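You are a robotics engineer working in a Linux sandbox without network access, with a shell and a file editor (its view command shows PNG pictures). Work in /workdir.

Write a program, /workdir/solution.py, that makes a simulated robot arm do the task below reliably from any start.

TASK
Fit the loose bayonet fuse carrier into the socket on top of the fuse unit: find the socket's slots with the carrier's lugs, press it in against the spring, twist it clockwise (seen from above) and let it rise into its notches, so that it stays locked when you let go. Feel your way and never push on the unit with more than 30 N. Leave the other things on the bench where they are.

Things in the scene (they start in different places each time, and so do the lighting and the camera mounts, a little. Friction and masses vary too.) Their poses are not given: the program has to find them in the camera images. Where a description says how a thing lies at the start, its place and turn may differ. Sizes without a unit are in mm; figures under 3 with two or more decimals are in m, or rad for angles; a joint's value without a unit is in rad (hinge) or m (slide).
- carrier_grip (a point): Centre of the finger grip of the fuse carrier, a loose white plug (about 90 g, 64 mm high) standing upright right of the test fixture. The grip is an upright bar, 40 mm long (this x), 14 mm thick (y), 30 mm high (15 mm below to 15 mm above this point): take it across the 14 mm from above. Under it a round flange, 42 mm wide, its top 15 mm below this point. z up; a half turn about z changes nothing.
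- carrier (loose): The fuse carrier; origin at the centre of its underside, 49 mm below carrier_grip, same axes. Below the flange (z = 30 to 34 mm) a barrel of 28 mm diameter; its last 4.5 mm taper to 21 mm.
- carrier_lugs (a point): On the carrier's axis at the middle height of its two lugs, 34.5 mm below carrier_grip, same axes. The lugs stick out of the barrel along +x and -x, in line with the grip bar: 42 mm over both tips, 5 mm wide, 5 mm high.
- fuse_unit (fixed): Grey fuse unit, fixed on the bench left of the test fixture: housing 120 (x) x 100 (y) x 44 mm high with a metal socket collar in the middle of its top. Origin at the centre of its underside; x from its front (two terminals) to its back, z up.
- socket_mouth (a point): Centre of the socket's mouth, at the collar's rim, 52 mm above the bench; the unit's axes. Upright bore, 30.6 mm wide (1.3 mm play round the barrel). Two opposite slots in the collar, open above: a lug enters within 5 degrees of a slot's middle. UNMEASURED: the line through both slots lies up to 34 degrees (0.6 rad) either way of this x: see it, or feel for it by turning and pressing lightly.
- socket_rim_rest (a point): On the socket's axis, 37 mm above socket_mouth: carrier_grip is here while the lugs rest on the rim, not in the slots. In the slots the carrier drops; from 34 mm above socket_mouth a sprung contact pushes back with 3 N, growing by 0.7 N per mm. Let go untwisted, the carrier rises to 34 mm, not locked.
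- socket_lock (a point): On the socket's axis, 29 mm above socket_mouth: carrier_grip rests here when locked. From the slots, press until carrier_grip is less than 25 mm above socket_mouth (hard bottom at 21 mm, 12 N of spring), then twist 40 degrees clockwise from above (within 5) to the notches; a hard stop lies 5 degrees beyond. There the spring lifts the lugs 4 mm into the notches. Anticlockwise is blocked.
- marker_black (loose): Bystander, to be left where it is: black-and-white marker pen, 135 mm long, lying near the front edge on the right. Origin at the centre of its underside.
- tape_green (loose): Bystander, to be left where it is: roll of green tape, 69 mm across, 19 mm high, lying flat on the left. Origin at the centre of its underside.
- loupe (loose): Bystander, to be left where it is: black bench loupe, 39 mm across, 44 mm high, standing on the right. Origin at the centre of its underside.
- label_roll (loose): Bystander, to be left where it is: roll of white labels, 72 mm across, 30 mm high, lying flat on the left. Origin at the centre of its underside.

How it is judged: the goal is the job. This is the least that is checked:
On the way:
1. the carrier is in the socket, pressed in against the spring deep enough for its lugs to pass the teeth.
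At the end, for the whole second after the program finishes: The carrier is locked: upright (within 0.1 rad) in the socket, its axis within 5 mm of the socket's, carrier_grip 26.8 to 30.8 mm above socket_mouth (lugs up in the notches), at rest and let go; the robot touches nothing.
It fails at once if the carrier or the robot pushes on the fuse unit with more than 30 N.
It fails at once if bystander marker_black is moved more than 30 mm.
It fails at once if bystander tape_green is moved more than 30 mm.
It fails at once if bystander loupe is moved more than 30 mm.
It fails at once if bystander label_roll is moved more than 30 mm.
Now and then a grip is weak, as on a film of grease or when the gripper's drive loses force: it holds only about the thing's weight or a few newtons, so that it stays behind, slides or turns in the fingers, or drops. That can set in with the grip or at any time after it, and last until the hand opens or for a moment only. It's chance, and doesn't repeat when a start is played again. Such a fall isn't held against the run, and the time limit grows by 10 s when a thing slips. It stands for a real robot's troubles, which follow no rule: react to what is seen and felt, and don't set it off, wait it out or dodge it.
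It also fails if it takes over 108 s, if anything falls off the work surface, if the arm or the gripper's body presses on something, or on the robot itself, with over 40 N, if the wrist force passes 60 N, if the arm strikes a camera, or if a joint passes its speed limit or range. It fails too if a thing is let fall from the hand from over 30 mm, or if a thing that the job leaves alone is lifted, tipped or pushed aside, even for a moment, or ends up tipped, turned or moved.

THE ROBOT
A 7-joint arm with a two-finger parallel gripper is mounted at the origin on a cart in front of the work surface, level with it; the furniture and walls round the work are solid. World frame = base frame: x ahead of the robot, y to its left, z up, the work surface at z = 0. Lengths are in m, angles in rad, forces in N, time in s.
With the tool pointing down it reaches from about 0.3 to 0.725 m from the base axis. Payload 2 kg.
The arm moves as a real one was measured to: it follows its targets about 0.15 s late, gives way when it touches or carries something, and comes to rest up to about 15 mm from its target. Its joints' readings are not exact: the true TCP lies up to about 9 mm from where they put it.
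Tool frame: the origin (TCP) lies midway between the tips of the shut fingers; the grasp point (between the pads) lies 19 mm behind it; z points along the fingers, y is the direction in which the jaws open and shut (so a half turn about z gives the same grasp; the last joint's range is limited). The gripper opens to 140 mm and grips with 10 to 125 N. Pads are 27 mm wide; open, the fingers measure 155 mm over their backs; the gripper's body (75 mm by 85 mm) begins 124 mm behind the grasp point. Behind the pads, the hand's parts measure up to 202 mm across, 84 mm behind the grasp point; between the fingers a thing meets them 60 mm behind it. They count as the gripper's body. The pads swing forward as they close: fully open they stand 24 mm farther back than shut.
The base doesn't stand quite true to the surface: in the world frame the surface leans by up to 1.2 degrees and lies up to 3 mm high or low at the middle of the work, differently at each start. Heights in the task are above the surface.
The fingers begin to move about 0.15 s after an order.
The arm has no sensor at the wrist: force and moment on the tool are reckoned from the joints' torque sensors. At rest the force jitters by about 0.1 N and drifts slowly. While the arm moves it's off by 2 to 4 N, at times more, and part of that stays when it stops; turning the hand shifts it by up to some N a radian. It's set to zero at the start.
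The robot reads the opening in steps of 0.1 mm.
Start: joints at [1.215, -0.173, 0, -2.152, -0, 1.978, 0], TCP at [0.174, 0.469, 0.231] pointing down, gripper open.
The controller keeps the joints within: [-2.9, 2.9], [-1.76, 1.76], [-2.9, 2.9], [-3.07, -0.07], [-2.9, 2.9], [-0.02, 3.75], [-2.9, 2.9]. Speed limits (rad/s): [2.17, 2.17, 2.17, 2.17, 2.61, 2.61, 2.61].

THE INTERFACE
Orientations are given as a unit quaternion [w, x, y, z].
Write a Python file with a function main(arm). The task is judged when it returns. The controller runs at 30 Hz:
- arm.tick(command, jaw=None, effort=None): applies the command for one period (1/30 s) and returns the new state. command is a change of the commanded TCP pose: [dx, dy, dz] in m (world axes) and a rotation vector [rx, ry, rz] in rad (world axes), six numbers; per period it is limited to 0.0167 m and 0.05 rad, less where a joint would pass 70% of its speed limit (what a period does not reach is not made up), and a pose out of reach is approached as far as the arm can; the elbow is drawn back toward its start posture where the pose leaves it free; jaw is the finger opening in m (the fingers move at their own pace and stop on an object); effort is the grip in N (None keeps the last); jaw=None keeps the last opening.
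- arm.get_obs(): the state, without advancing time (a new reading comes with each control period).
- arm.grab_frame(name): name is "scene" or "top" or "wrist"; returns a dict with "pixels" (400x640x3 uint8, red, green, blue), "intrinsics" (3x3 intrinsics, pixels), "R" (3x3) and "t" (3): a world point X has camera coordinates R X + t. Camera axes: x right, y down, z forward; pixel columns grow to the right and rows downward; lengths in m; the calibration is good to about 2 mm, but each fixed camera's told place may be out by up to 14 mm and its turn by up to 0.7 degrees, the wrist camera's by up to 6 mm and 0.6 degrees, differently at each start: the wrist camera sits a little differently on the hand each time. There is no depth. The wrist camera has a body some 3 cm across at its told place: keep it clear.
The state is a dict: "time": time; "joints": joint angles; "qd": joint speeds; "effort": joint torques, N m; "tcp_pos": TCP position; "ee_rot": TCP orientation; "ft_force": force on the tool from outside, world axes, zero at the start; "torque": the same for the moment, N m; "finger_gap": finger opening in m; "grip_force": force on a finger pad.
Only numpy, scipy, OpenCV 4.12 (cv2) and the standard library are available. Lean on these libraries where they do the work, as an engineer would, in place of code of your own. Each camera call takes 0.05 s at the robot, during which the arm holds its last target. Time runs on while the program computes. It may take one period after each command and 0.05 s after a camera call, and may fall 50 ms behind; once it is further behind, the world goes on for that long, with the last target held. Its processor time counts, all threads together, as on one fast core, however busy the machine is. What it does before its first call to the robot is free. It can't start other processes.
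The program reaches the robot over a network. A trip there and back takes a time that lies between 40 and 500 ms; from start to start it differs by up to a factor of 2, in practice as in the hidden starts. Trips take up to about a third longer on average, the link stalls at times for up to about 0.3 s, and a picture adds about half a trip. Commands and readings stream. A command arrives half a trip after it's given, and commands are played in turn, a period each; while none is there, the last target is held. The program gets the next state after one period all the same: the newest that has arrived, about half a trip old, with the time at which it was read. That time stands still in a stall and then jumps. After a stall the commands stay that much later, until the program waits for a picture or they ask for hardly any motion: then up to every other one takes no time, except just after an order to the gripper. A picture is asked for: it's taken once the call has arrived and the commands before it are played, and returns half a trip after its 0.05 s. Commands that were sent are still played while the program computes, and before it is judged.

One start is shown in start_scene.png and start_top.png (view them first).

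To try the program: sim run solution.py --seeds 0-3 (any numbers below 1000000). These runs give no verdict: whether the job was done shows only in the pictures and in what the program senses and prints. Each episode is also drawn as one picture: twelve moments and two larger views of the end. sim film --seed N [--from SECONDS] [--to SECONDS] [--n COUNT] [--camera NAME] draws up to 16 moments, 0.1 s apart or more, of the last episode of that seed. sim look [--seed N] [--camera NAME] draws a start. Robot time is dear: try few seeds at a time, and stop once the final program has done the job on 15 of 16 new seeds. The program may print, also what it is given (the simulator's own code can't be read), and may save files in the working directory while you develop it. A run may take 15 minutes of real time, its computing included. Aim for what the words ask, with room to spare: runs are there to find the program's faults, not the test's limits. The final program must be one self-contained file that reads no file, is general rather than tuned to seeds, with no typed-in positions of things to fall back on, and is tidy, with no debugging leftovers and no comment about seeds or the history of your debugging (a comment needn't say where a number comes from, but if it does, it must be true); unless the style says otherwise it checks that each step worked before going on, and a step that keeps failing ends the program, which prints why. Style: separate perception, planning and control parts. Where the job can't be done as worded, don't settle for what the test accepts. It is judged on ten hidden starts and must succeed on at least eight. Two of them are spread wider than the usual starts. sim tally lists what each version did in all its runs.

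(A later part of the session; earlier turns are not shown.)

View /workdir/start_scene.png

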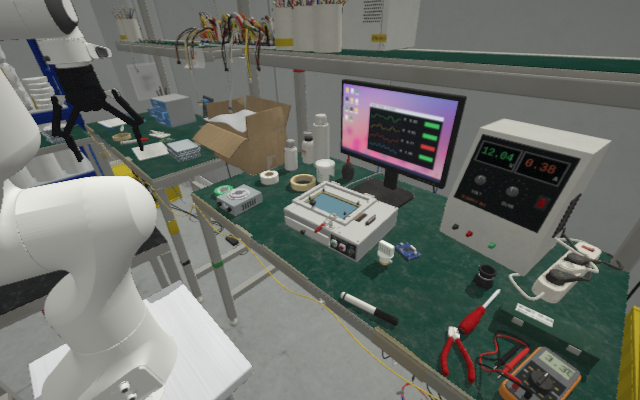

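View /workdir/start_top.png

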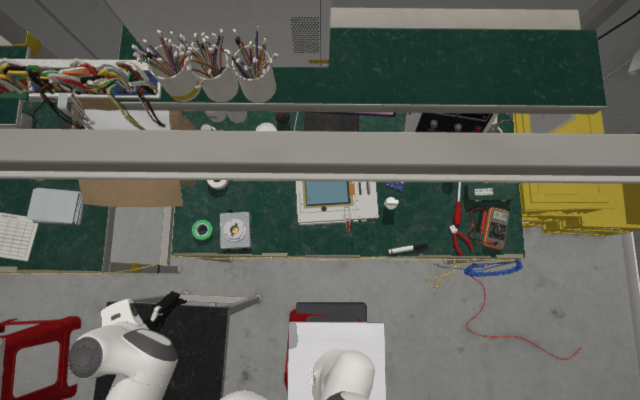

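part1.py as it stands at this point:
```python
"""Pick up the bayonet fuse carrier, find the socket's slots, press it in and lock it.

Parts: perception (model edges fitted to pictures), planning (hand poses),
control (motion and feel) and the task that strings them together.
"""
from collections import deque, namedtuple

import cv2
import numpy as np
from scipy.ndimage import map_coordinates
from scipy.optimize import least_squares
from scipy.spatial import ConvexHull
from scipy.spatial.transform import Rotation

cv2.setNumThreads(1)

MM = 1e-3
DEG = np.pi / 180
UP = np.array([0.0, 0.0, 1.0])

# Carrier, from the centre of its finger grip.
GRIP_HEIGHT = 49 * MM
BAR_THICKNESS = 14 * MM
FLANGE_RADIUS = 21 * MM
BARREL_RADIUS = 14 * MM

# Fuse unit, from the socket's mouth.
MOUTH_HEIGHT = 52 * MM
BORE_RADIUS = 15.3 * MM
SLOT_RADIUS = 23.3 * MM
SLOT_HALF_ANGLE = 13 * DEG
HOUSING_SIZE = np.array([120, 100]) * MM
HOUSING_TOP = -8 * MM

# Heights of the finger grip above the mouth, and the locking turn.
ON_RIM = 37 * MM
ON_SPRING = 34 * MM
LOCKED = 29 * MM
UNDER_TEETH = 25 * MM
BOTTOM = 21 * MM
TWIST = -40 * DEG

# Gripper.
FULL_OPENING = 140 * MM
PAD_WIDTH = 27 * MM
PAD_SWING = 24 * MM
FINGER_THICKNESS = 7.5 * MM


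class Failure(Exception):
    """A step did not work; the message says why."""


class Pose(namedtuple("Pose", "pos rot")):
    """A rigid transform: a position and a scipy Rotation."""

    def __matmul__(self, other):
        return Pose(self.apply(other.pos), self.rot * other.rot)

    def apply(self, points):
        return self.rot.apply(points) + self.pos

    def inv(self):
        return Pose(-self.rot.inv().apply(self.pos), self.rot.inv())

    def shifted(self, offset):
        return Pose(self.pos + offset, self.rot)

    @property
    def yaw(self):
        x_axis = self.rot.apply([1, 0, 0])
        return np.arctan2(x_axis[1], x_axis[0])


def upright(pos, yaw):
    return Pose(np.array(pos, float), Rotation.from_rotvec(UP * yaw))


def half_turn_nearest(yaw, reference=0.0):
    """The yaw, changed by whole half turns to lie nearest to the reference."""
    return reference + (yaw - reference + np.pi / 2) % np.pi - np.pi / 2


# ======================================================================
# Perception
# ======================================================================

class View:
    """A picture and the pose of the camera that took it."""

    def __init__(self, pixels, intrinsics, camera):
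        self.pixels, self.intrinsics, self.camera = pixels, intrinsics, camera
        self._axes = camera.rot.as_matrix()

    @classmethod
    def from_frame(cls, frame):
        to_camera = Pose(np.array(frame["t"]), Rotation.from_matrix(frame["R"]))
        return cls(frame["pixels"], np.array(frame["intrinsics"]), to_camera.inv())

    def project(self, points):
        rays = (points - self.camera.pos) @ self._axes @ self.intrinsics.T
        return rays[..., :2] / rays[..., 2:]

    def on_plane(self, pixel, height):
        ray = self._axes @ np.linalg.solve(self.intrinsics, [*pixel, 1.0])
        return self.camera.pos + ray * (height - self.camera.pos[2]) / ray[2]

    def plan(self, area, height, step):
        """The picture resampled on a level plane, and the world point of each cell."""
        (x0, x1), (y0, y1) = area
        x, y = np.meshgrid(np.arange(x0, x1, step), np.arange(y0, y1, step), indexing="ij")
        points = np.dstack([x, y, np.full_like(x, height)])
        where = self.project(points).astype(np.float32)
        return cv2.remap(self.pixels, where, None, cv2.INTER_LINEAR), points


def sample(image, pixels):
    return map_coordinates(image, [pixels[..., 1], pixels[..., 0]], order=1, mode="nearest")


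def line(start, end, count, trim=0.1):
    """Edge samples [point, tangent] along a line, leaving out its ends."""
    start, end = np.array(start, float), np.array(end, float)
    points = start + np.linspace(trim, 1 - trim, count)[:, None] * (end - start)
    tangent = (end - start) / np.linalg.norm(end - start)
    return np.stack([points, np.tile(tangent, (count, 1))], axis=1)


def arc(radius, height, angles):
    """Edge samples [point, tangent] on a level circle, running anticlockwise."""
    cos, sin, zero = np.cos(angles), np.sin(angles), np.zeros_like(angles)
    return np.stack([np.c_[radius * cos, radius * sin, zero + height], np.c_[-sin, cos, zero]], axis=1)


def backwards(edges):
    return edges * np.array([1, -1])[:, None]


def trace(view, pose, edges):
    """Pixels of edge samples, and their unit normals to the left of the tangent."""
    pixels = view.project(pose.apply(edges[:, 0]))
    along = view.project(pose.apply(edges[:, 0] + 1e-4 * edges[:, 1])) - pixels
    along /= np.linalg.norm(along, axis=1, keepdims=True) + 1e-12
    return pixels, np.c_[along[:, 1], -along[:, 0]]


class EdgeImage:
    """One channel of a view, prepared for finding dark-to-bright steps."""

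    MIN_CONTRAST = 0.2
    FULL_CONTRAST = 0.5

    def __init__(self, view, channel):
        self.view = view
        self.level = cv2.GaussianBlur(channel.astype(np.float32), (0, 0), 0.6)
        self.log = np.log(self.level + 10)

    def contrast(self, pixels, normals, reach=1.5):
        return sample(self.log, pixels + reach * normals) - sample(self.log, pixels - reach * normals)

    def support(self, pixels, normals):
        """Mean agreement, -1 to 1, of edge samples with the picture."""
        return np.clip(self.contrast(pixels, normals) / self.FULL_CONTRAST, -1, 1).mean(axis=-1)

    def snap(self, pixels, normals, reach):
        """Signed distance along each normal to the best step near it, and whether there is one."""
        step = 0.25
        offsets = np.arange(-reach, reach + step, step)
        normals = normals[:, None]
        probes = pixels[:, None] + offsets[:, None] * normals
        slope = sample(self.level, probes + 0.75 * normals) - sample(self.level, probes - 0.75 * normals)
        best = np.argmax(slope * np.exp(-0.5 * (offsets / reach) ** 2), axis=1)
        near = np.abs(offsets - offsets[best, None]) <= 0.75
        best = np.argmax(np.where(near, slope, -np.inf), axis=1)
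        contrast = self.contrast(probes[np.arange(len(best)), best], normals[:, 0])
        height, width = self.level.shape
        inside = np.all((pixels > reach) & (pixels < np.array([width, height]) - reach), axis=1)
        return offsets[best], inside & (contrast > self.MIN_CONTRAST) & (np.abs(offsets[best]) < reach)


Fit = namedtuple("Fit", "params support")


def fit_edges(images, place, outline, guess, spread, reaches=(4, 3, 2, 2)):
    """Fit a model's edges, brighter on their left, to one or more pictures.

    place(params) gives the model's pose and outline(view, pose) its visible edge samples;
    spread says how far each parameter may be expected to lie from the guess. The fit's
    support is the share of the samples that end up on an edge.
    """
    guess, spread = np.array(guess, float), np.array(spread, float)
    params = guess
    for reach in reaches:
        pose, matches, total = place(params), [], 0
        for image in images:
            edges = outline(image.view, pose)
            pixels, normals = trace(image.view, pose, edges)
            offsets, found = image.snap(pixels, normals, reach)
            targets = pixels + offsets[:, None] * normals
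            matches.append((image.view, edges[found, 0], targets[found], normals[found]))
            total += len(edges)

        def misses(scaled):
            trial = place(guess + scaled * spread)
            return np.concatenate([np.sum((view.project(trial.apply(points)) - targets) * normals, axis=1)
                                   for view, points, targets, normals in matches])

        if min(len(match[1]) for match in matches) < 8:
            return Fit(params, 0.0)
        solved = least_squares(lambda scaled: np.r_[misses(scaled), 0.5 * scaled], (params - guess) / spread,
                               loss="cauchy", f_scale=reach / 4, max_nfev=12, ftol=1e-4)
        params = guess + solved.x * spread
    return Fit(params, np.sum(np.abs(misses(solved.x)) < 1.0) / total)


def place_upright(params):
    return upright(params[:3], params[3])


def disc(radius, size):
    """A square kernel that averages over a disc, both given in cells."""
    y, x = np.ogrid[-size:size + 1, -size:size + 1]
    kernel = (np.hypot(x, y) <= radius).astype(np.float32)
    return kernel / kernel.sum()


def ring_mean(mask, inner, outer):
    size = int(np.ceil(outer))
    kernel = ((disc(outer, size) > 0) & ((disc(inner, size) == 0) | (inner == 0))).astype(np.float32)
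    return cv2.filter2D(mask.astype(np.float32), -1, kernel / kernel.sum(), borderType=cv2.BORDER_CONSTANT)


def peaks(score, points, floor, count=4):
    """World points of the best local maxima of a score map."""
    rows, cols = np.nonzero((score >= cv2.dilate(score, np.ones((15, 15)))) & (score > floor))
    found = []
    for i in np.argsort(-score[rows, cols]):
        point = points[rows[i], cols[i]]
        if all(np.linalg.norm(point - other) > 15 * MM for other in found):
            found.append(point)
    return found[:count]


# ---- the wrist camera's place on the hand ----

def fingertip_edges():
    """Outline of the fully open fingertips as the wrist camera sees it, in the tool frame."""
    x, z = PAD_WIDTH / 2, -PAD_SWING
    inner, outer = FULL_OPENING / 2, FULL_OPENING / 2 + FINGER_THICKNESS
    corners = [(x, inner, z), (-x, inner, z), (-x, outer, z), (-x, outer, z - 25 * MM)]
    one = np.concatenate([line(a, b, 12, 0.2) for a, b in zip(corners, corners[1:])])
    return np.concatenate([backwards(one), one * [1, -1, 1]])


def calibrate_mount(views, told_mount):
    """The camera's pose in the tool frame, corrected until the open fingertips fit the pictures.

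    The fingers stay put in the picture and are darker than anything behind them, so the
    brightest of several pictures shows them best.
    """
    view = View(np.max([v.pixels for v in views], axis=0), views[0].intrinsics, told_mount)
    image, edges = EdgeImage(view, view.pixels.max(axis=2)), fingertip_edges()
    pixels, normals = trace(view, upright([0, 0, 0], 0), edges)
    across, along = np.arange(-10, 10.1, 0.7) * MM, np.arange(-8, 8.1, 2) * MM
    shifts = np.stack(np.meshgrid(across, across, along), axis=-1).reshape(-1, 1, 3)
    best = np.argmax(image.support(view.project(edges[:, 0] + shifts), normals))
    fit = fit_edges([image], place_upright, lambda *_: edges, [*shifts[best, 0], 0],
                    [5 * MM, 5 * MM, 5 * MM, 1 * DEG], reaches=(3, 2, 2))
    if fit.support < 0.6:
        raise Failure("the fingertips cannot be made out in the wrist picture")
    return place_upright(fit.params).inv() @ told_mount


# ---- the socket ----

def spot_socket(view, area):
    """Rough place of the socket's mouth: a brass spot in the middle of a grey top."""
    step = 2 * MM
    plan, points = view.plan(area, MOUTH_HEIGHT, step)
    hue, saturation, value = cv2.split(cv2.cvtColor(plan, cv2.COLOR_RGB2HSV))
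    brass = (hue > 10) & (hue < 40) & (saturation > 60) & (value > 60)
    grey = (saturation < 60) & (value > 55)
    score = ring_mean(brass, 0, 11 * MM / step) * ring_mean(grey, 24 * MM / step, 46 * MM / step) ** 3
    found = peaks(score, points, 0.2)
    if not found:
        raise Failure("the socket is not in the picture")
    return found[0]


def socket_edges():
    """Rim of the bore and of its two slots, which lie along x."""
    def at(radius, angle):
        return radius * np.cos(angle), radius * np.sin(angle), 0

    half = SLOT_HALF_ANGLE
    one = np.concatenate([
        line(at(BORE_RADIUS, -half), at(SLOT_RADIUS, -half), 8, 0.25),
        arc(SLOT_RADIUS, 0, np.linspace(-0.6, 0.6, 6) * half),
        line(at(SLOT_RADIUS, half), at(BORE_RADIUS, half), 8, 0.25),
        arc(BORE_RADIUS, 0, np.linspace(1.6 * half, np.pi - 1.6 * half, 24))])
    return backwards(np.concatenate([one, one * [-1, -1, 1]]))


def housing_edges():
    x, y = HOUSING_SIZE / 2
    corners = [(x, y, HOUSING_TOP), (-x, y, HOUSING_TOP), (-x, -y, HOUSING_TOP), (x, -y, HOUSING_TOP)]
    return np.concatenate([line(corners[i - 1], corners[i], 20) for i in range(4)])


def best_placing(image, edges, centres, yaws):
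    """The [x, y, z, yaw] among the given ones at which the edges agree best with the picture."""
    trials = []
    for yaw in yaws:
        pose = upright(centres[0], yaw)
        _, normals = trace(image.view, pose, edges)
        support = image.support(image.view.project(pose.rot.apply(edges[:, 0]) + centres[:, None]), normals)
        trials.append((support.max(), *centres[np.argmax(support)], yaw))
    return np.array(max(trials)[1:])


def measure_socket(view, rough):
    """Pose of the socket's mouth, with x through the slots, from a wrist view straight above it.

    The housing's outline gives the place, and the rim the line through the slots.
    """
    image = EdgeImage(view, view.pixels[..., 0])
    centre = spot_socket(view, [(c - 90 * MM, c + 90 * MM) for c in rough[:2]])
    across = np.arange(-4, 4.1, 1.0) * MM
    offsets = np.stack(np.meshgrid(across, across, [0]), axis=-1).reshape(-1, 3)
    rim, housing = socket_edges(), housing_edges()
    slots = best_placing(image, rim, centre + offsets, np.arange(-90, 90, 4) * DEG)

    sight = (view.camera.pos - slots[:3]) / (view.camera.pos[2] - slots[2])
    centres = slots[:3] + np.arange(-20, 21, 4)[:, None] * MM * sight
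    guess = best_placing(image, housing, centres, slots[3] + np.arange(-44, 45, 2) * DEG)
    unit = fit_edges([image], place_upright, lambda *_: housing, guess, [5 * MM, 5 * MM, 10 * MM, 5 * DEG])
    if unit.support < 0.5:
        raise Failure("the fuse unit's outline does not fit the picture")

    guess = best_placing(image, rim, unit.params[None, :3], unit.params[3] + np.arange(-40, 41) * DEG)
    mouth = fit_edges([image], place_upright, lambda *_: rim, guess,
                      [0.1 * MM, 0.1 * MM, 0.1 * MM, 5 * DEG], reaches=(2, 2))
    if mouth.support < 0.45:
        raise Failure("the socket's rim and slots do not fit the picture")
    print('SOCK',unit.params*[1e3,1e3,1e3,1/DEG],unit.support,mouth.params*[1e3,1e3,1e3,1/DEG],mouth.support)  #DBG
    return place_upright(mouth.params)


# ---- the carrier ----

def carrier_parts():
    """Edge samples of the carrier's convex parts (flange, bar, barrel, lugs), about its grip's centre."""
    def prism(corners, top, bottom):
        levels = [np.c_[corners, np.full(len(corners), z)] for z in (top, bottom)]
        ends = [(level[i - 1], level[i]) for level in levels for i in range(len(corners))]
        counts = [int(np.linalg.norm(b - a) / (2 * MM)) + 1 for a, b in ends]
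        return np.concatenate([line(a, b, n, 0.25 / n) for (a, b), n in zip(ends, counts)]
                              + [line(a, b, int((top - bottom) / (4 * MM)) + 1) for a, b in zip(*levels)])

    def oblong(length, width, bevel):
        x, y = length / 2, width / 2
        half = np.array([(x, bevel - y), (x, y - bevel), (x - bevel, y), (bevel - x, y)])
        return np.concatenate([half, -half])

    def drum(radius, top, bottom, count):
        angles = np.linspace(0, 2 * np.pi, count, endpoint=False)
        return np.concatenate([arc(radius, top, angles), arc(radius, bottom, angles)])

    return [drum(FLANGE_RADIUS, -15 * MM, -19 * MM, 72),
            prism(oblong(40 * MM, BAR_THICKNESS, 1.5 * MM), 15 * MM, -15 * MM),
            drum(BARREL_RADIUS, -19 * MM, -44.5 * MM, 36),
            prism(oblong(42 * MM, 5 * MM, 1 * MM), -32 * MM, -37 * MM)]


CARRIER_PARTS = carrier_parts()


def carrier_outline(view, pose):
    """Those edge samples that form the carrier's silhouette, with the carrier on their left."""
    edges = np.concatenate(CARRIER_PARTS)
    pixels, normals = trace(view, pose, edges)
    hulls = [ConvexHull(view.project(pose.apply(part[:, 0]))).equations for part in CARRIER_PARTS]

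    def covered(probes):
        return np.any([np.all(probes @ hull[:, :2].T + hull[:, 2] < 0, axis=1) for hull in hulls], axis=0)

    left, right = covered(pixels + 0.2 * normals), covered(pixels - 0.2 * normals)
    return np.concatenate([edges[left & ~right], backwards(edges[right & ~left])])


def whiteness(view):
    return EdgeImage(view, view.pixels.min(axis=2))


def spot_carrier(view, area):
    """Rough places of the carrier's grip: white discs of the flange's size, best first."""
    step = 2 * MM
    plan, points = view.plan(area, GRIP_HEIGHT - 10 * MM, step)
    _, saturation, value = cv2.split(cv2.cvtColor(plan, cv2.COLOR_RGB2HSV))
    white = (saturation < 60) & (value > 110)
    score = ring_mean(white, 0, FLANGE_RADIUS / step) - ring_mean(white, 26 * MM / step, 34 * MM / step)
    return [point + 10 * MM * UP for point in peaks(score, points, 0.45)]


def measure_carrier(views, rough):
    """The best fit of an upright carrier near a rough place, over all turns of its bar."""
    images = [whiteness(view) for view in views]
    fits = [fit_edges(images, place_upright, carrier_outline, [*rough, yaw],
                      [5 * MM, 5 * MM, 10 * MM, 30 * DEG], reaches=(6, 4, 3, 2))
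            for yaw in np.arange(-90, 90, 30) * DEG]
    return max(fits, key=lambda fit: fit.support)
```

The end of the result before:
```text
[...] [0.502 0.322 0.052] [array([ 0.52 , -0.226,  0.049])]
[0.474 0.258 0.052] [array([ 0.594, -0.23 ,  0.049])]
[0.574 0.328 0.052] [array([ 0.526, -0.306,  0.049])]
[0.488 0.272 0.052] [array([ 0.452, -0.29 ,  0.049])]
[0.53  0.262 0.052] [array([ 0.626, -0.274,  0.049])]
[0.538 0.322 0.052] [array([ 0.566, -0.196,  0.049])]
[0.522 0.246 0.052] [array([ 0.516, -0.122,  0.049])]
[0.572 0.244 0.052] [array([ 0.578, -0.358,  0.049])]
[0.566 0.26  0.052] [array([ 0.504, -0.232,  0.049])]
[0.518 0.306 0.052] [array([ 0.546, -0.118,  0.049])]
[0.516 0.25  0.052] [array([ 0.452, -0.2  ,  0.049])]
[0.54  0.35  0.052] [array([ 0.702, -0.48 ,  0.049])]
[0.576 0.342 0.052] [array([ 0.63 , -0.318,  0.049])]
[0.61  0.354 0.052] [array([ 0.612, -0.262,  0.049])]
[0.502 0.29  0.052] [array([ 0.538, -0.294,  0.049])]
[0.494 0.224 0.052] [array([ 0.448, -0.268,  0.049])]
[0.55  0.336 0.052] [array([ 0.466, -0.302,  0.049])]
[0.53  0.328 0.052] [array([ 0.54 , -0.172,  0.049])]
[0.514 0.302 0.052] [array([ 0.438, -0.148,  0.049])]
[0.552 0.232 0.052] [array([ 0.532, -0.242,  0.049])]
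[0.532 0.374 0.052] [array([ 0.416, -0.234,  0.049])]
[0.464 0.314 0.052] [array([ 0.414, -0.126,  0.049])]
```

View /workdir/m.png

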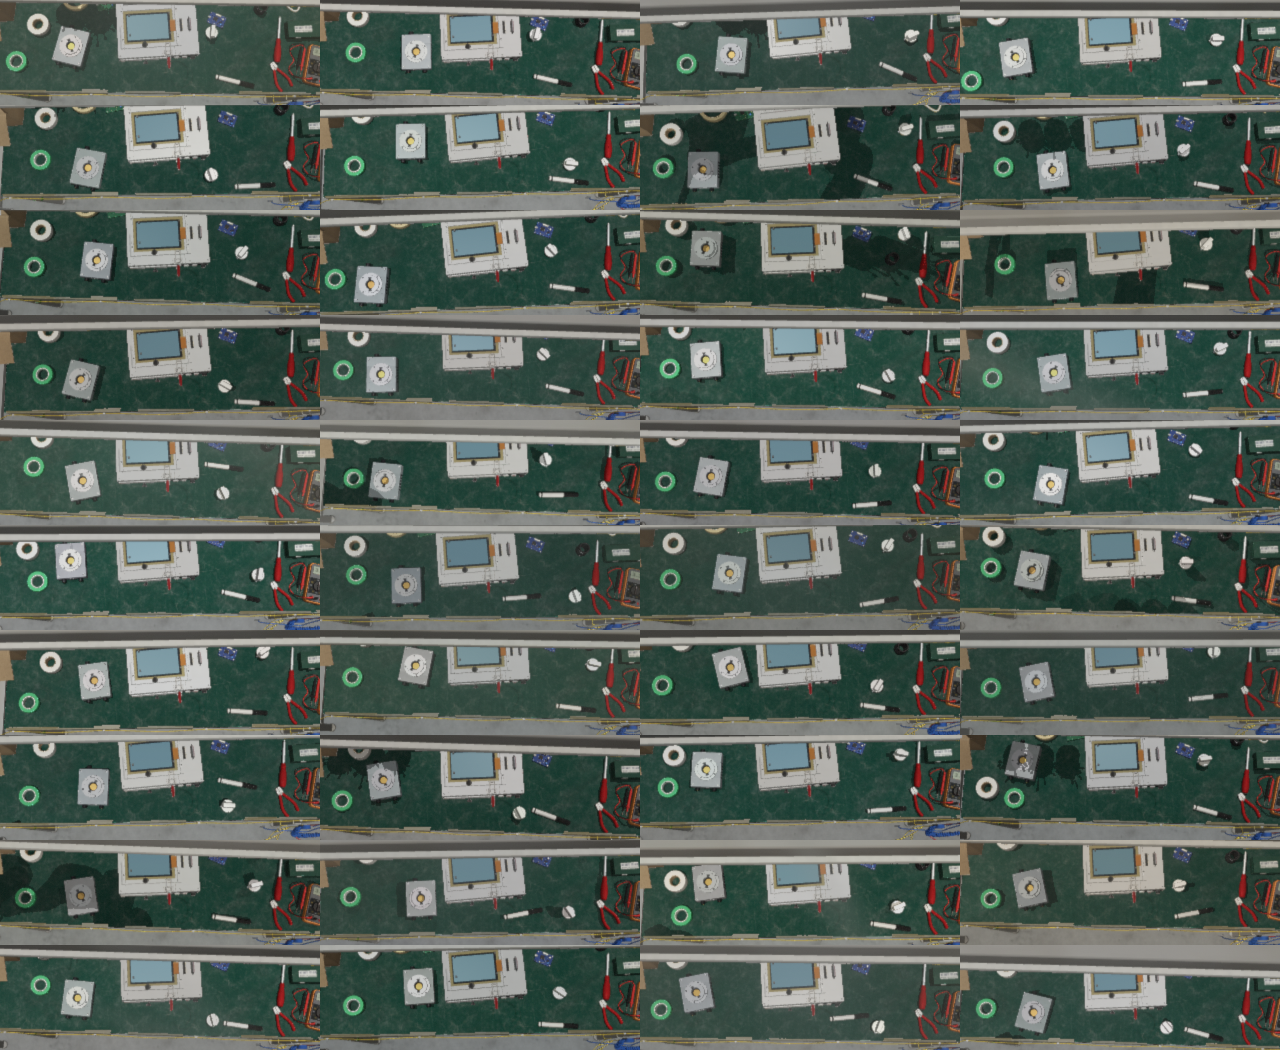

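```bash
cd /workdir; python3 - <<'E'
s=open('part1.py').read()
s=s.replace("HOUSING_TOP = -8 * MM","HOUSING_EDGE = -9 * MM  # height of the outline, just below the top's rounded edge").replace("HOUSING_TOP","HOUSING_EDGE")
a=s.index("def disc(");b=s.index("def peaks(")
s=s[:a]+'''def ring_mean(mask, inner, outer):
    """The mean of a mask over a ring round each cell; radii in cells."""
    size = int(outer)
    radius = np.hypot(*np.ogrid[-size:size + 1, -size:size + 1])
    kernel = ((radius >= inner) & (radius <= outer)).astype(np.float32)
    return cv2.filter2D(mask.astype(np.float32), -1, kernel / kernel.sum(), borderType=cv2.BORDER_CONSTANT)


'''+s[b:]
a=s.index("def measure_carrier")
s=s[:a]+'''def measure_carrier(view, rough):
    """Pose of the grip of a carrier that stands near a rough place, or None if none fits there."""
    image = whiteness(view)
    fits = [fit_edges([image], place_upright, carrier_outline, [*rough, yaw],
                      [5 * MM, 5 * MM, 10 * MM, 30 * DEG], reaches=(6, 4, 3, 2))
            for yaw in np.arange(-90, 90, 20) * DEG]
    best = max(fits, key=lambda fit: fit.support)
    print('CARR',best.params*[1e3,1e3,1e3,1/DEG],round(best.support,2))  #DBG
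    return place_upright(best.params) if best.support > 0.7 else None


def measure_held(view, hand, expected):
    """Pose of the held carrier in the tool frame, or None if it cannot be made out.

    Between the pads it can only slide, and turn about the pads' normal.
    """
    def in_hand(params):
        return Pose(params[:3], Rotation.from_rotvec([0, params[3], 0]) * HAND_DOWN)

    def beside_fingers(view, pose):
        edges = carrier_outline(view, pose)
        x, y, z = edges[:, 0].T / MM
        return edges[((z < -14) & ((x < -14) | ((abs(y) > 18) & (x < 0)))) | ((z > 14) & (x > 19))]

    image, tilt = whiteness(view), (expected.rot * HAND_DOWN.inv()).as_rotvec()[1]
    fits = [fit_edges([image], lambda params: hand @ in_hand(params), beside_fingers,
                      [*(expected.pos + slide * UP), tilt], [4 * MM, 1 * MM, 4 * MM, 1 * DEG], reaches=(5, 3, 2, 2))
            for slide in (0, 8 * MM, 16 * MM)]
    best = max(fits, key=lambda fit: fit.support)
    print('HELD',expected.pos*1e3,best.params*[1e3,1e3,1e3,1/DEG],round(best.support,2))  #DBG
    return in_hand(best.params) if best.support > 0.8 else None
'''
s=s.replace("UP = np.array([0.0, 0.0, 1.0])\n","UP = np.array([0.0, 0.0, 1.0])\nHAND_DOWN = Rotation.from_rotvec([np.pi, 0, 0])\n")
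open('part1.py','w').write(s)
E
cat > part2.py <<'E'


# ======================================================================
# Planning
# ======================================================================

BENCH = ((0.36, 0.70), (-0.48, 0.52))  # the part of the bench that is searched, x and y
SURVEY_X = 0.53
SURVEY_RIGHT = (-0.26, -0.38, -0.14)  # y of the views that cover the bench right of the fixture
TRAVEL_HEIGHT = 0.17
TRAVEL_MAX_X = 0.58  # at travel height the wrist is level with the shelf
GRASP_DEPTH = 12 * MM  # fingertips below the grip's centre, just clear of the flange
HOVER = GRIP_HEIGHT + 30 * MM  # grip above the mouth while the carrier is brought over it


def hand_at(pos, yaw):
    return Pose(np.array(pos, float), Rotation.from_rotvec(UP * yaw) * HAND_DOWN)


def travel_pose(pose):
    """The pose at travel height that is nearest above a hand pose."""
    return hand_at([min(pose.pos[0], TRAVEL_MAX_X), pose.pos[1], TRAVEL_HEIGHT], pose.yaw)


def bearing(point):
    """The hand's yaw over a point when the last joint is in the middle of its range."""
    return np.arctan2(point[1], point[0])


def grasp_pose(carrier):
    return hand_at(carrier.pos - GRASP_DEPTH * UP, half_turn_nearest(carrier.yaw, bearing(carrier.pos) / 2))


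def facing_away(socket):
    """The socket's pose with that end of the slots' line as x which keeps the camera off the shelf."""
    return upright(socket.pos, half_turn_nearest(socket.yaw))


def socket_pose(socket, held, height, turn=0.0):
    """Hand pose that holds the carrier on the socket's axis, turned from the slots."""
    return upright(socket.pos + height * UP, socket.yaw + turn) @ held.inv()


def socket_view_pose(socket, held):
    """Hand pose from which the wrist camera sees the socket past the held carrier."""
    past = np.clip(TRAVEL_MAX_X + 40 * MM - socket.pos[0], 40 * MM, 70 * MM)
    return socket_pose(socket, held, HOVER).shifted(socket.rot.apply([past, 0, 0]))


# ======================================================================
# Control
# ======================================================================

PERIOD = 1 / 30
NO_AXES = np.zeros(6)
ALL_AXES = np.ones(6)
SIDEWAYS = np.array([1, 1, 0, 1, 1, 1])
GRIP_EFFORT = 60


def difference(goal, pose):
    """Shift and rotation vector, in world axes, that take a pose to the goal."""
    return np.r_[goal.pos - pose.pos, (goal.rot * pose.rot.inv()).as_rotvec()]


def nudged(pose, change):
    return Pose(pose.pos + change[:3], Rotation.from_rotvec(change[3:]) * pose.rot)


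def eased(seconds):
    """Progress from 0 to 1, one value per period, with a smooth start and end."""
    u = np.linspace(0, 1, round(seconds / PERIOD) + 1)[1:]
    return u * u * (3 - 2 * u)


class Robot:
    """The arm, gripper and wrist camera.

    The arm is soft and stops short of its target, so it is sent the aim plus a trim, which
    integrates the remaining error on whichever axes are asked for.
    """

    TRIM_RATE = 1.6
    TRIM_LIMIT = np.array([18 * MM] * 3 + [4 * DEG] * 3)

    def __init__(self, arm):
        self.arm = arm
        self.states = deque([arm.get_obs()] * 4, maxlen=4)
        self.aim = self.sent = self.pose
        self.trim = np.zeros(6)
        self.force_zero = np.zeros(3)
        self.told_mount = self.mount = self.pose.inv() @ self.picture("wrist").camera

    # ---- sensing ----

    @property
    def state(self):
        return self.states[-1]

    @property
    def pose(self):
        return Pose(np.array(self.state["tcp_pos"]), Rotation.from_quat(np.roll(self.state["ee_rot"], -1)))

    @property
    def gap(self):
        return self.state["finger_gap"]

    @property
    def force(self):
        return np.mean([state["ft_force"] for state in self.states], axis=0) - self.force_zero

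    @property
    def fresh(self):
        """False while the link stalls and the readings stand still."""
        return self.states[-1]["time"] > self.states[-3]["time"]

    def zero_force(self):
        self.force_zero = self.force_zero + self.force

    def picture(self, camera):
        return View.from_frame(self.arm.grab_frame(camera))

    def look(self):
        """A wrist view taken at rest, with the corrected camera mount, and the hand's pose in it."""
        self.rest()
        view = self.picture("wrist")
        hand = view.camera @ self.told_mount.inv()
        return View(view.pixels, view.intrinsics, hand @ self.mount), hand

    # ---- moving ----

    def step(self, aim=None, trimmed=NO_AXES, **gripper):
        if aim is not None:
            self.aim = aim
        if self.fresh:
            change = trimmed * self.TRIM_RATE * PERIOD * difference(self.aim, self.pose)
            self.trim = np.clip(self.trim + change, -self.TRIM_LIMIT, self.TRIM_LIMIT)
        target = nudged(self.aim, self.trim)
        self.states.append(self.arm.tick(difference(target, self.sent), **gripper))
        self.sent = target

    def wait(self, seconds, trimmed=NO_AXES, until=lambda: False):
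        """Hold the aim; True if the condition was met before the time was up."""
        for _ in range(round(seconds / PERIOD)):
            if self.fresh and until():
                return True
            self.step(trimmed=trimmed)
        return False

    def move(self, goal, speed=0.3, trimmed=NO_AXES, watch=lambda: None):
        """Glide to a pose in a straight line; watch() is called each period and may raise."""
        start, change = self.aim, difference(goal, self.aim)
        seconds = 0.4 + 1.5 * max(np.linalg.norm(change[:3]) / speed, np.linalg.norm(change[3:]) / 1.1)
        for progress in eased(seconds):
            self.step(nudged(start, change * progress), trimmed)
            watch()

    def creep(self, speed, trimmed=NO_AXES):
        """One period of vertical motion, held back while there are no new readings."""
        self.step(self.aim.shifted(speed * self.fresh * PERIOD * UP), trimmed)

    def rest(self):
        self.wait(0.35)
        self.wait(2.0, until=lambda: max(np.abs(state["qd"]).max() for state in self.states) < 0.02)

    def on_aim(self, axes=ALL_AXES):
        error = np.abs(difference(self.aim, self.pose)) * axes
        return error[:3].max() < 1 * MM and error[3:].max() < 0.7 * DEG

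    def unload(self):
        """Stop pushing or pulling: aim at the height the hand has."""
        self.move(self.aim.shifted((self.pose.pos[2] - self.aim.pos[2] - self.trim[2]) * UP), speed=0.06)

    # ---- gripping ----

    def open(self, width):
        self.step(jaw=width)
        if not self.wait(2.5, until=lambda: abs(self.gap - width) < 2 * MM):
            raise Failure("the fingers do not reach the opening asked for")

    def close(self):
        self.step(jaw=0.0, effort=GRIP_EFFORT)
        self.wait(0.4)
        self.wait(1.5, until=lambda: self.gap < 16 * MM and np.ptp([s["finger_gap"] for s in self.states]) < 0.2 * MM)
        self.wait(0.2)

    @property
    def holds_bar(self):
        """The pads lie flat on something as thick as the grip bar."""
        return BAR_THICKNESS - 5 * MM < self.gap < BAR_THICKNESS + 1.5 * MM

    # ---- feeling ----

    def press(self, mouth_level):
        """Go down until something resists firmly; returns how far it gave way under load.

        mouth_level is the hand's height when the barrel enters the bore. Above it the hand
        is steered onto its line; below it the bore guides the carrier.
        """
        loaded_at, patience = None, 2.0
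        while self.force[2] < 16:
            level, push = self.pose.pos[2], self.force[2]
            if loaded_at is None and push > 6:
                loaded_at = level
            if level < mouth_level - 50 * MM or np.linalg.norm(self.force[:2]) > 15:
                raise Failure("the carrier does not meet the socket as it should")
            free = level > mouth_level - 3 * MM and push < 3
            speed = 20 * MM if free else np.clip(1.3 * (20 - push), 4, 15) * MM
            if free and level < mouth_level + 12 * MM and not self.on_aim(SIDEWAYS) and patience > 0:
                speed, patience = 2 * MM, patience - PERIOD
            self.creep(-speed, SIDEWAYS if free else NO_AXES)
        self.wait(0.3)
        return 0.0 if loaded_at is None else loaded_at - self.pose.pos[2]

    def twist(self, axis_point, angle):
        """Turn about an upright axis while keeping the spring pressed; False if the turn is held up."""
        bottom, done = self.pose.pos[2], 0.0
        goal_yaw = self.pose.yaw + angle
        moment_zero = np.mean([state["torque"][2] for state in self.states])
        for progress in np.r_[eased(0.6 + abs(angle) / (18 * DEG)), np.ones(15)]:
            rise = self.pose.pos[2] - bottom
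            speed = 2 * MM * max(self.force[2] - 14, 0) - 4 * max(rise - 1 * MM, 0)
            turn = upright(axis_point + speed * PERIOD * UP, angle * progress - done) @ upright(-axis_point, 0)
            self.step(turn @ self.aim)
            done = angle * progress
            if not self.holds_bar or abs(np.mean([state["torque"][2] for state in self.states]) - moment_zero) > 0.6:
                self.step(upright(axis_point, self.pose.yaw - self.aim.yaw) @ upright(-axis_point, 0) @ self.aim)
                return False
        print('TW',round((self.pose.yaw-goal_yaw)/DEG,1),self.force,round(rise/MM,1))  #DBG
        return abs(self.pose.yaw - goal_yaw) < 4 * DEG

    def rise_until_held(self, limit):
        """Let the spring lift the hand, then tug; returns the rise, or None if nothing holds it down."""
        start = self.pose.pos[2]
        while self.force[2] > -2.5:
            if self.pose.pos[2] - start > limit:
                return None
            self.creep(np.clip(1.2 * (self.force[2] + 6), 5, 14) * MM)
        self.wait(0.3)
        return self.pose.pos[2] - start


# ======================================================================
# The task
# ======================================================================

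class Dropped(Failure):
    """The carrier has left the fingers on the way to the socket."""


class FuseJob:
    def __init__(self, robot):
        self.robot = robot
        self.socket = None
        self.held = None  # the carrier's grip in the tool frame

    def say(self, text):
        print(f"{self.robot.state['time']:5.1f} s  {text}")

    def retry(self, step, tries):
        """Run a step until it works; when it keeps failing, pass the last failure on."""
        for left in reversed(range(tries)):
            try:
                return step()
            except Dropped:
                raise
            except Failure as failure:
                if not left:
                    raise
                self.say(f"{failure}; trying again")

    def run(self):
        self.survey()
        stations = [(SURVEY_X, y) for y in SURVEY_RIGHT]
        for left in reversed(range(3)):
            try:
                self.retry(lambda: self.pick(self.find_carrier(stations)), 4)
                self.carry()
                self.retry(self.insert, 3)
                break
            except Dropped as failure:
                if not left:
                    raise
                self.say(str(failure))
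                stations = [(SURVEY_X, self.robot.pose.pos[1])] + stations
        self.lock()
        self.let_go()

    # ---- finding things ----

    def survey(self):
        """Find the socket, and the wrist camera's true place on the hand."""
        robot = self.robot
        rough = spot_socket(robot.picture("top"), BENCH)
        first = robot.picture("wrist")
        robot.move(travel_pose(hand_at(rough + [40 * MM, 0, 0], 0)))

        def close_look():
            view, hand = robot.look()
            robot.mount = calibrate_mount([first, view], robot.told_mount)
            print('MOUNT',(robot.mount.pos-robot.told_mount.pos)*1e3)  #DBG
            return measure_socket(View(view.pixels, view.intrinsics, hand @ robot.mount), rough)

        self.socket = facing_away(self.retry(close_look, 3))
        self.say(f"socket at {np.round(self.socket.pos / MM)} mm, slots at {self.socket.yaw / DEG:.0f} degrees")

    def find_carrier(self, stations):
        robot = self.robot
        robot.step(jaw=FULL_OPENING)
        if robot.aim.pos[2] < TRAVEL_HEIGHT - 10 * MM:
            robot.move(travel_pose(robot.aim))
        for station in stations:
            robot.move(hand_at([*station, TRAVEL_HEIGHT], 0), speed=0.4)
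            view, _ = robot.look()
            for rough in spot_carrier(view, BENCH):
                carrier = measure_carrier(view, rough)
                if carrier is not None:
                    return carrier
        raise Failure("no upright carrier is to be seen on the bench")

    # ---- picking up and carrying ----

    def pick(self, carrier):
        robot = self.robot
        robot.step(jaw=70 * MM)
        robot.move(grasp_pose(carrier).shifted(70 * MM * UP))
        carrier = measure_carrier(robot.look()[0], carrier.pos)
        if carrier is None:
            raise Failure("the carrier cannot be made out from close by")
        for _ in range(3):
            carrier = self.grasp(carrier)
            if carrier is None:
                self.say("carrier picked up")
                return
        raise Failure("the carrier keeps slipping")

    def grasp(self, carrier):
        """Grip the bar and lift a little. Returns None if that worked, else where the carrier now stands."""
        robot = self.robot
        grasp = grasp_pose(carrier)
        grasp = hand_at(grasp.pos, half_turn_nearest(grasp.yaw, robot.aim.yaw))
        robot.step(jaw=34 * MM)
        robot.move(grasp.shifted(45 * MM * UP))
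        robot.wait(0.4)
        robot.zero_force()

        def nothing_in_the_way():
            if robot.force[2] > 9:
                robot.move(grasp.shifted(70 * MM * UP))
                raise Failure("the fingers met something on the way down")

        robot.move(grasp.shifted(3 * MM * UP), speed=0.05, trimmed=SIDEWAYS, watch=nothing_in_the_way)
        robot.wait(0.4, SIDEWAYS)
        robot.aim = grasp
        robot.wait(2.5, ALL_AXES, until=robot.on_aim)
        robot.close()
        print('GRIP',robot.gap*1e3,robot.state['grip_force'],robot.force)  #DBG
        if robot.holds_bar:
            expected = Pose(robot.pose.inv().apply(carrier.pos), HAND_DOWN)
            robot.move(grasp.shifted(16 * MM * UP), speed=0.04)
            self.held = measure_held(*robot.look(), expected)
            if robot.holds_bar and self.held is not None and self.held.pos[2] - expected.pos[2] < 4 * MM:
                return None
            if robot.holds_bar:
                robot.move(robot.aim.shifted(-robot.trim[2] * UP - (robot.pose.pos[2] - grasp.pos[2]) * UP), speed=0.04)
        self.say("the carrier did not come up with the hand")
        robot.open(34 * MM)
        robot.move(grasp.shifted(70 * MM * UP), speed=0.15)
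        robot.open(70 * MM)
        carrier = measure_carrier(robot.look()[0], carrier.pos)
        if carrier is None:
            raise Failure("the carrier no longer stands where it stood")
        return carrier

    def still_held(self):
        if not self.robot.holds_bar:
            raise Dropped("the carrier has dropped from the fingers")

    def carry(self):
        robot = self.robot
        robot.move(robot.aim.shifted(60 * MM * UP), watch=self.still_held)
        robot.move(travel_pose(robot.aim), watch=self.still_held)
        robot.move(travel_pose(socket_view_pose(self.socket, self.held)), watch=self.still_held)

    # ---- in the socket ----

    def height(self):
        """Height of the carrier's grip above the mouth, if it has not slid in the fingers."""
        return (self.robot.pose @ self.held).pos[2] - self.socket.pos[2]

    def press(self):
        mouth_level = socket_pose(self.socket, self.held, GRIP_HEIGHT).pos[2]
        give = self.robot.press(mouth_level)
        self.say(f"pressed to {self.height() / MM:.1f} mm, the last {give / MM:.1f} mm under load")
        print('PR',difference(self.robot.pose@self.held,self.socket)*([1e3]*3+[1/DEG]*3),self.robot.force,self.robot.gap*1e3)  #DBG
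        return give

    def insert(self):
        """Look again, bring the lugs into the slots and press the carrier to the bottom."""
        robot = self.robot
        robot.move(socket_view_pose(self.socket, self.held), watch=self.still_held)
        view, hand = robot.look()
        self.still_held()
        self.held = measure_held(view, hand, self.held) or self.held
        self.socket = facing_away(measure_socket(view, self.socket.pos))
        robot.move(socket_pose(self.socket, self.held, HOVER), watch=self.still_held)
        robot.wait(0.4)
        robot.zero_force()
        for turn in np.array([6, -12, 18, -24, 0]) * DEG:
            give = self.press()
            if not robot.holds_bar:
                give = self.regrip()
            if give > 6 * MM or self.height() < UNDER_TEETH + 2 * MM:
                return
            if self.height() > ON_RIM + 6 * MM or not turn:
                break
            self.say("the lugs rest on the rim; feeling for the slots")
            robot.move(socket_pose(self.socket, self.held, self.height() + 4 * MM), speed=0.06)
            self.socket = upright(self.socket.pos, self.socket.yaw + turn)
            robot.move(socket_pose(self.socket, self.held, self.height() + 4 * MM))
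            robot.rest()
        robot.move(socket_pose(self.socket, self.held, HOVER), speed=0.08, watch=self.still_held)
        raise Failure("the carrier does not go into the socket")

    def regrip(self):
        """Open the fingers a little, press the carrier home by its flange and grip it afresh."""
        robot = self.robot
        self.say("taking a fresh grip")
        robot.unload()
        robot.open(25 * MM)
        self.held = Pose(np.r_[self.held.pos[:2], -15 * MM], self.held.rot)
        give = self.press()
        robot.close()
        return give

    def lock(self):
        """Twist to the notches, and feel the lugs rise into them and hold."""
        robot = self.robot
        if self.height() > UNDER_TEETH + 2 * MM:
            self.regrip()
        for extra in np.array([0, 0, -3, 3]) * DEG:
            axis = (robot.pose @ self.held).pos
            angle = half_turn_nearest(self.socket.yaw + TWIST + extra - (robot.pose @ self.held).yaw)
            if robot.twist(axis, angle):
                rise = robot.rise_until_held(LOCKED - BOTTOM + 3 * MM)
                print('RISE',rise,self.height()*1e3,robot.force,robot.gap*1e3)  #DBG
                if rise is not None and abs(rise - (LOCKED - BOTTOM)) < 2.5 * MM and robot.holds_bar:
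                    self.say(f"locked: it rose {rise / MM:.1f} mm and holds against a tug")
                    return
                self.say("the lugs are not felt to sit in the notches")
            else:
                self.say("the twist did not go through")
            self.regrip()
        raise Failure("the carrier does not lock")

    def let_go(self):
        robot = self.robot
        robot.unload()
        robot.open(50 * MM)
        robot.move(robot.aim.shifted(60 * MM * UP), speed=0.12)
        robot.rest()


def main(arm):
    job = FuseJob(Robot(arm))
    try:
        job.run()
        job.say("done")
    except Failure as failure:
        job.say(f"gave up: {failure}")
E
cat > build.sh <<'E'
cat part1.py part2.py rec.py > dev.py
cat part1.py part2.py | grep -v '#DBG' > solution.py
E
sh build.sh; sim run dev.py --seeds 2-5
```

```text
seed 2: stopped at 36.97 s: the arm or the gripper's body pressed on something with over 40 N (arm wrist2 on shelf_r_c0) (36.97 s, 0.53 s of it while the program computed)
  peaks (forces smoothed over 0.04 s; joint_speed as a share of its limit): {'wrist_N': 9.77, 'joint_speed': 0.59}
  printed:
    MOUNT [-5.5  2.2 -1. ]
    SOCK [523.9 332.4  56.7 -11.3] 1.0 [523.6 331.9  56.6  -4.4] 0.9891304347826086
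      5.4 s  socket at [524. 332.  57.] mm, slots at -4 degrees
    CARR [ 646.2 -323.6   42.7   57.7] 0.79
    CARR [ 641.7 -325.7   52.1   59.9] 0.87
    GRIP 11.312000000000001 60.70100784301758 [-0.6 -0.3  1.2]
    HELD [  0.2  -0.6 -12.6] [ 0.5 -0.4 -7.9  1.6] 0.87
     20.3 s  the carrier did not come up with the hand
    CARR [ 647.7 -329.8   53.5 -118.8] 0.86
    GRIP 11.211 59.947248101234436 [ 0.9 -1.1 -1.4]
    HELD [ -0.2  -2.6 -11.7] [ -5.7  -0.3 -12.5  19.6] 0.84
     30.4 s  carrier picked up
seed 3: ran (54.86 s, 0.68 s of it while the program computed)
  peaks (forces smoothed over 0.04 s; joint_speed as a share of its limit): {'wrist_N': 18.1, 'joint_speed': 0.23}
  printed:
    MOUNT [-1.1 -0.1  2.8]
    SOCK [509.2 232.4  52.6   2.4] 0.9875 [508.8 232.1  52.6 -25.7] 0.7065217391304348
      5.5 s  socket at [509. 232.  53.] mm, slots at -26 degrees
    CARR [ 466.5 -332.7   49.5  -32.8] 0.81
    CARR [ 464.6 -333.4   46.1  -30.5] 0.88
    GRIP 11.615 60.78031539916992 [-0.3 -0.3  2.1]
    HELD [ -0.7  -0.2 -12.5] [-1.  -0.5 -8.3  1.6] 0.96
     21.2 s  the carrier did not come up with the hand
    CARR [ 469.5 -338.2   45.6  -31.6] 0.89
    GRIP 11.716000000000001 60.32131827652364 [-0.7 -0.3  0.9]
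    HELD [ -1.7  -0.  -13.3] [ -3.1  -0.3 -11.9   1.4] 0.87
     29.1 s  carrier picked up
    HELD [ -3.1  -0.3 -11.9] [ -4.   -0.1 -14.2   3.7] 0.76
    SOCK [508.7 231.7  49.7   2.7] 0.9375 [507.8 231.6  49.7 -25.8] 0.75
     44.9 s  pressed to 22.8 mm, the last 9.3 mm under load
    PR [ 0.9  0.6 22.8 -0.   0.3  0. ] [-4.9  0.1 17.9] 11.716000000000001
    TW 1.7 [-4.5 -1.1 12.3] 0.1
    RISE 0.007264957281440672 30.115127588353516 [-5.  -1.5 -3.8] 11.716000000000001
     50.8 s  locked: it rose 7.3 mm and holds against a tug
     53.4 s  done
    d/run_059a29b5.pkl
seed 4: ran (53.73 s, 0.5 s of it while the program computed)
  peaks (forces smoothed over 0.04 s; joint_speed as a share of its limit): {'wrist_N': 25.06, 'joint_speed': 0.24}
  printed:
    MOUNT [ 0.   0.1 -4.3]
    SOCK [561.  254.   54.8 -11.7] 0.9875 [561.  254.   54.8  -4.2] 1.0
      5.6 s  socket at [561. 254.  55.] mm, slots at -4 degrees
    CARR [ 592.7 -316.4   56.2   -1.5] 0.84
    CARR [ 590.6 -316.7   55.4   -0.9] 0.91
    GRIP 11.716000000000001 60.754820108413696 [ 0.2 -0.6  0.8]
    HELD [ -0.6  -0.2 -12.6] [ -1.6  -0.1 -12.2   1.7] 0.96
     20.1 s  carrier picked up
    HELD [ -1.6  -0.1 -12.2] [ -2.3   0.1 -14.4   5.1] 0.8
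    SOCK [559.9 253.2  53.6 -11.6] 0.9625 [559.8 253.2  53.6  -4.4] 0.9891304347826086
     35.7 s  pressed to 26.3 mm, the last 10.6 mm under load
    PR [ 0.9  0.4 26.3  0.1 -0.1 -0.3] [-2.6 -1.6 18.3] 11.716000000000001
    TW 1.7 [-1.7 -1.5 13.1] 0.5
    RISE 0.005352735901664948 32.130710230931356 [-2.3 -2.9 -4.3] 11.716000000000001
     41.6 s  the lugs are not felt to sit in the notches
     41.6 s  taking a fresh grip
     45.2 s  pressed to 25.9 mm, the last 7.6 mm under load
    PR [  2.1   1.5  25.9   0.5  -0.  -39.1] [ 0.2 -1.2 18.3] 25.048000000000002
    TW 0.3 [-1.4 -2.2 15.1] 0.3
    RISE 0.008083142195529983 34.60226481053825 [-1.4 -2.5 -3.9] 11.716000000000001
     49.6 s  locked: it rose 8.1 mm and holds against a tug
     52.3 s  done
    d/run_0564b4b6.pkl
seed 5: ran (49.38 s, 0.96 s of it while the program computed)
  peaks (forces smoothed over 0.04 s; joint_speed as a share of its limit): {'wrist_N': 18.62, 'joint_speed': 0.35}
  printed:
    MOUNT [ 3.4  2.1 -1.7]
    SOCK [468.2 244.   54.3  -5.8] 1.0 [468.  243.7  54.3 -36.2] 1.0
      5.3 s  socket at [468. 244.  54.] mm, slots at -36 degrees
    CARR [ 600.3 -360.5   45.3  -72. ] 0.61
    CARR [660.2 -98.1  53.1 -23.4] 0.42
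    CARR [528.9  -0.7  47.6  34.8] 0.18
    CARR [ 598.  -361.8   45.5  -70.8] 0.89
    CARR [ 598.1 -361.    47.5  -70.3] 0.9
    GRIP 11.514 60.653135776519775 [ 1.4 -0.4  1.8]
    HELD [ -0.5   0.4 -12.6] [-0.5 -0.2 -9.2  1.3] 0.93
     23.3 s  carrier picked up
    HELD [-0.5 -0.2 -9.2] [ 0.1 -0.3 -8.1  2. ] 0.84
    SOCK [467.7 242.5  54.1  -5.9] 0.95 [467.5 242.2  54.1 -36.5] 1.0
     39.5 s  pressed to 22.1 mm, the last 9.9 mm under load
    PR [ 1.2  0.9 22.1  0.   0.2  0.1] [-3.9 -2.4 18.7] 11.514
    TW 1.6 [-4.6 -3.9 12.4] 0.0
    RISE 0.007796305063463432 29.923085980289414 [-4.7 -4.9 -3.6] 11.514
     45.3 s  locked: it rose 7.8 mm and holds against a tug
     48.0 s  done
    d/run_0534d4f2.pkl
seed 2 drawn, picture: /workdir/pics/film_7_2.png
seed 3 drawn, picture: /workdir/pics/film_7_3.png
seed 4 drawn, picture: /workdir/pics/film_7_4.png
seed 5 drawn, picture: /workdir/pics/film_7_5.png
4 run
```

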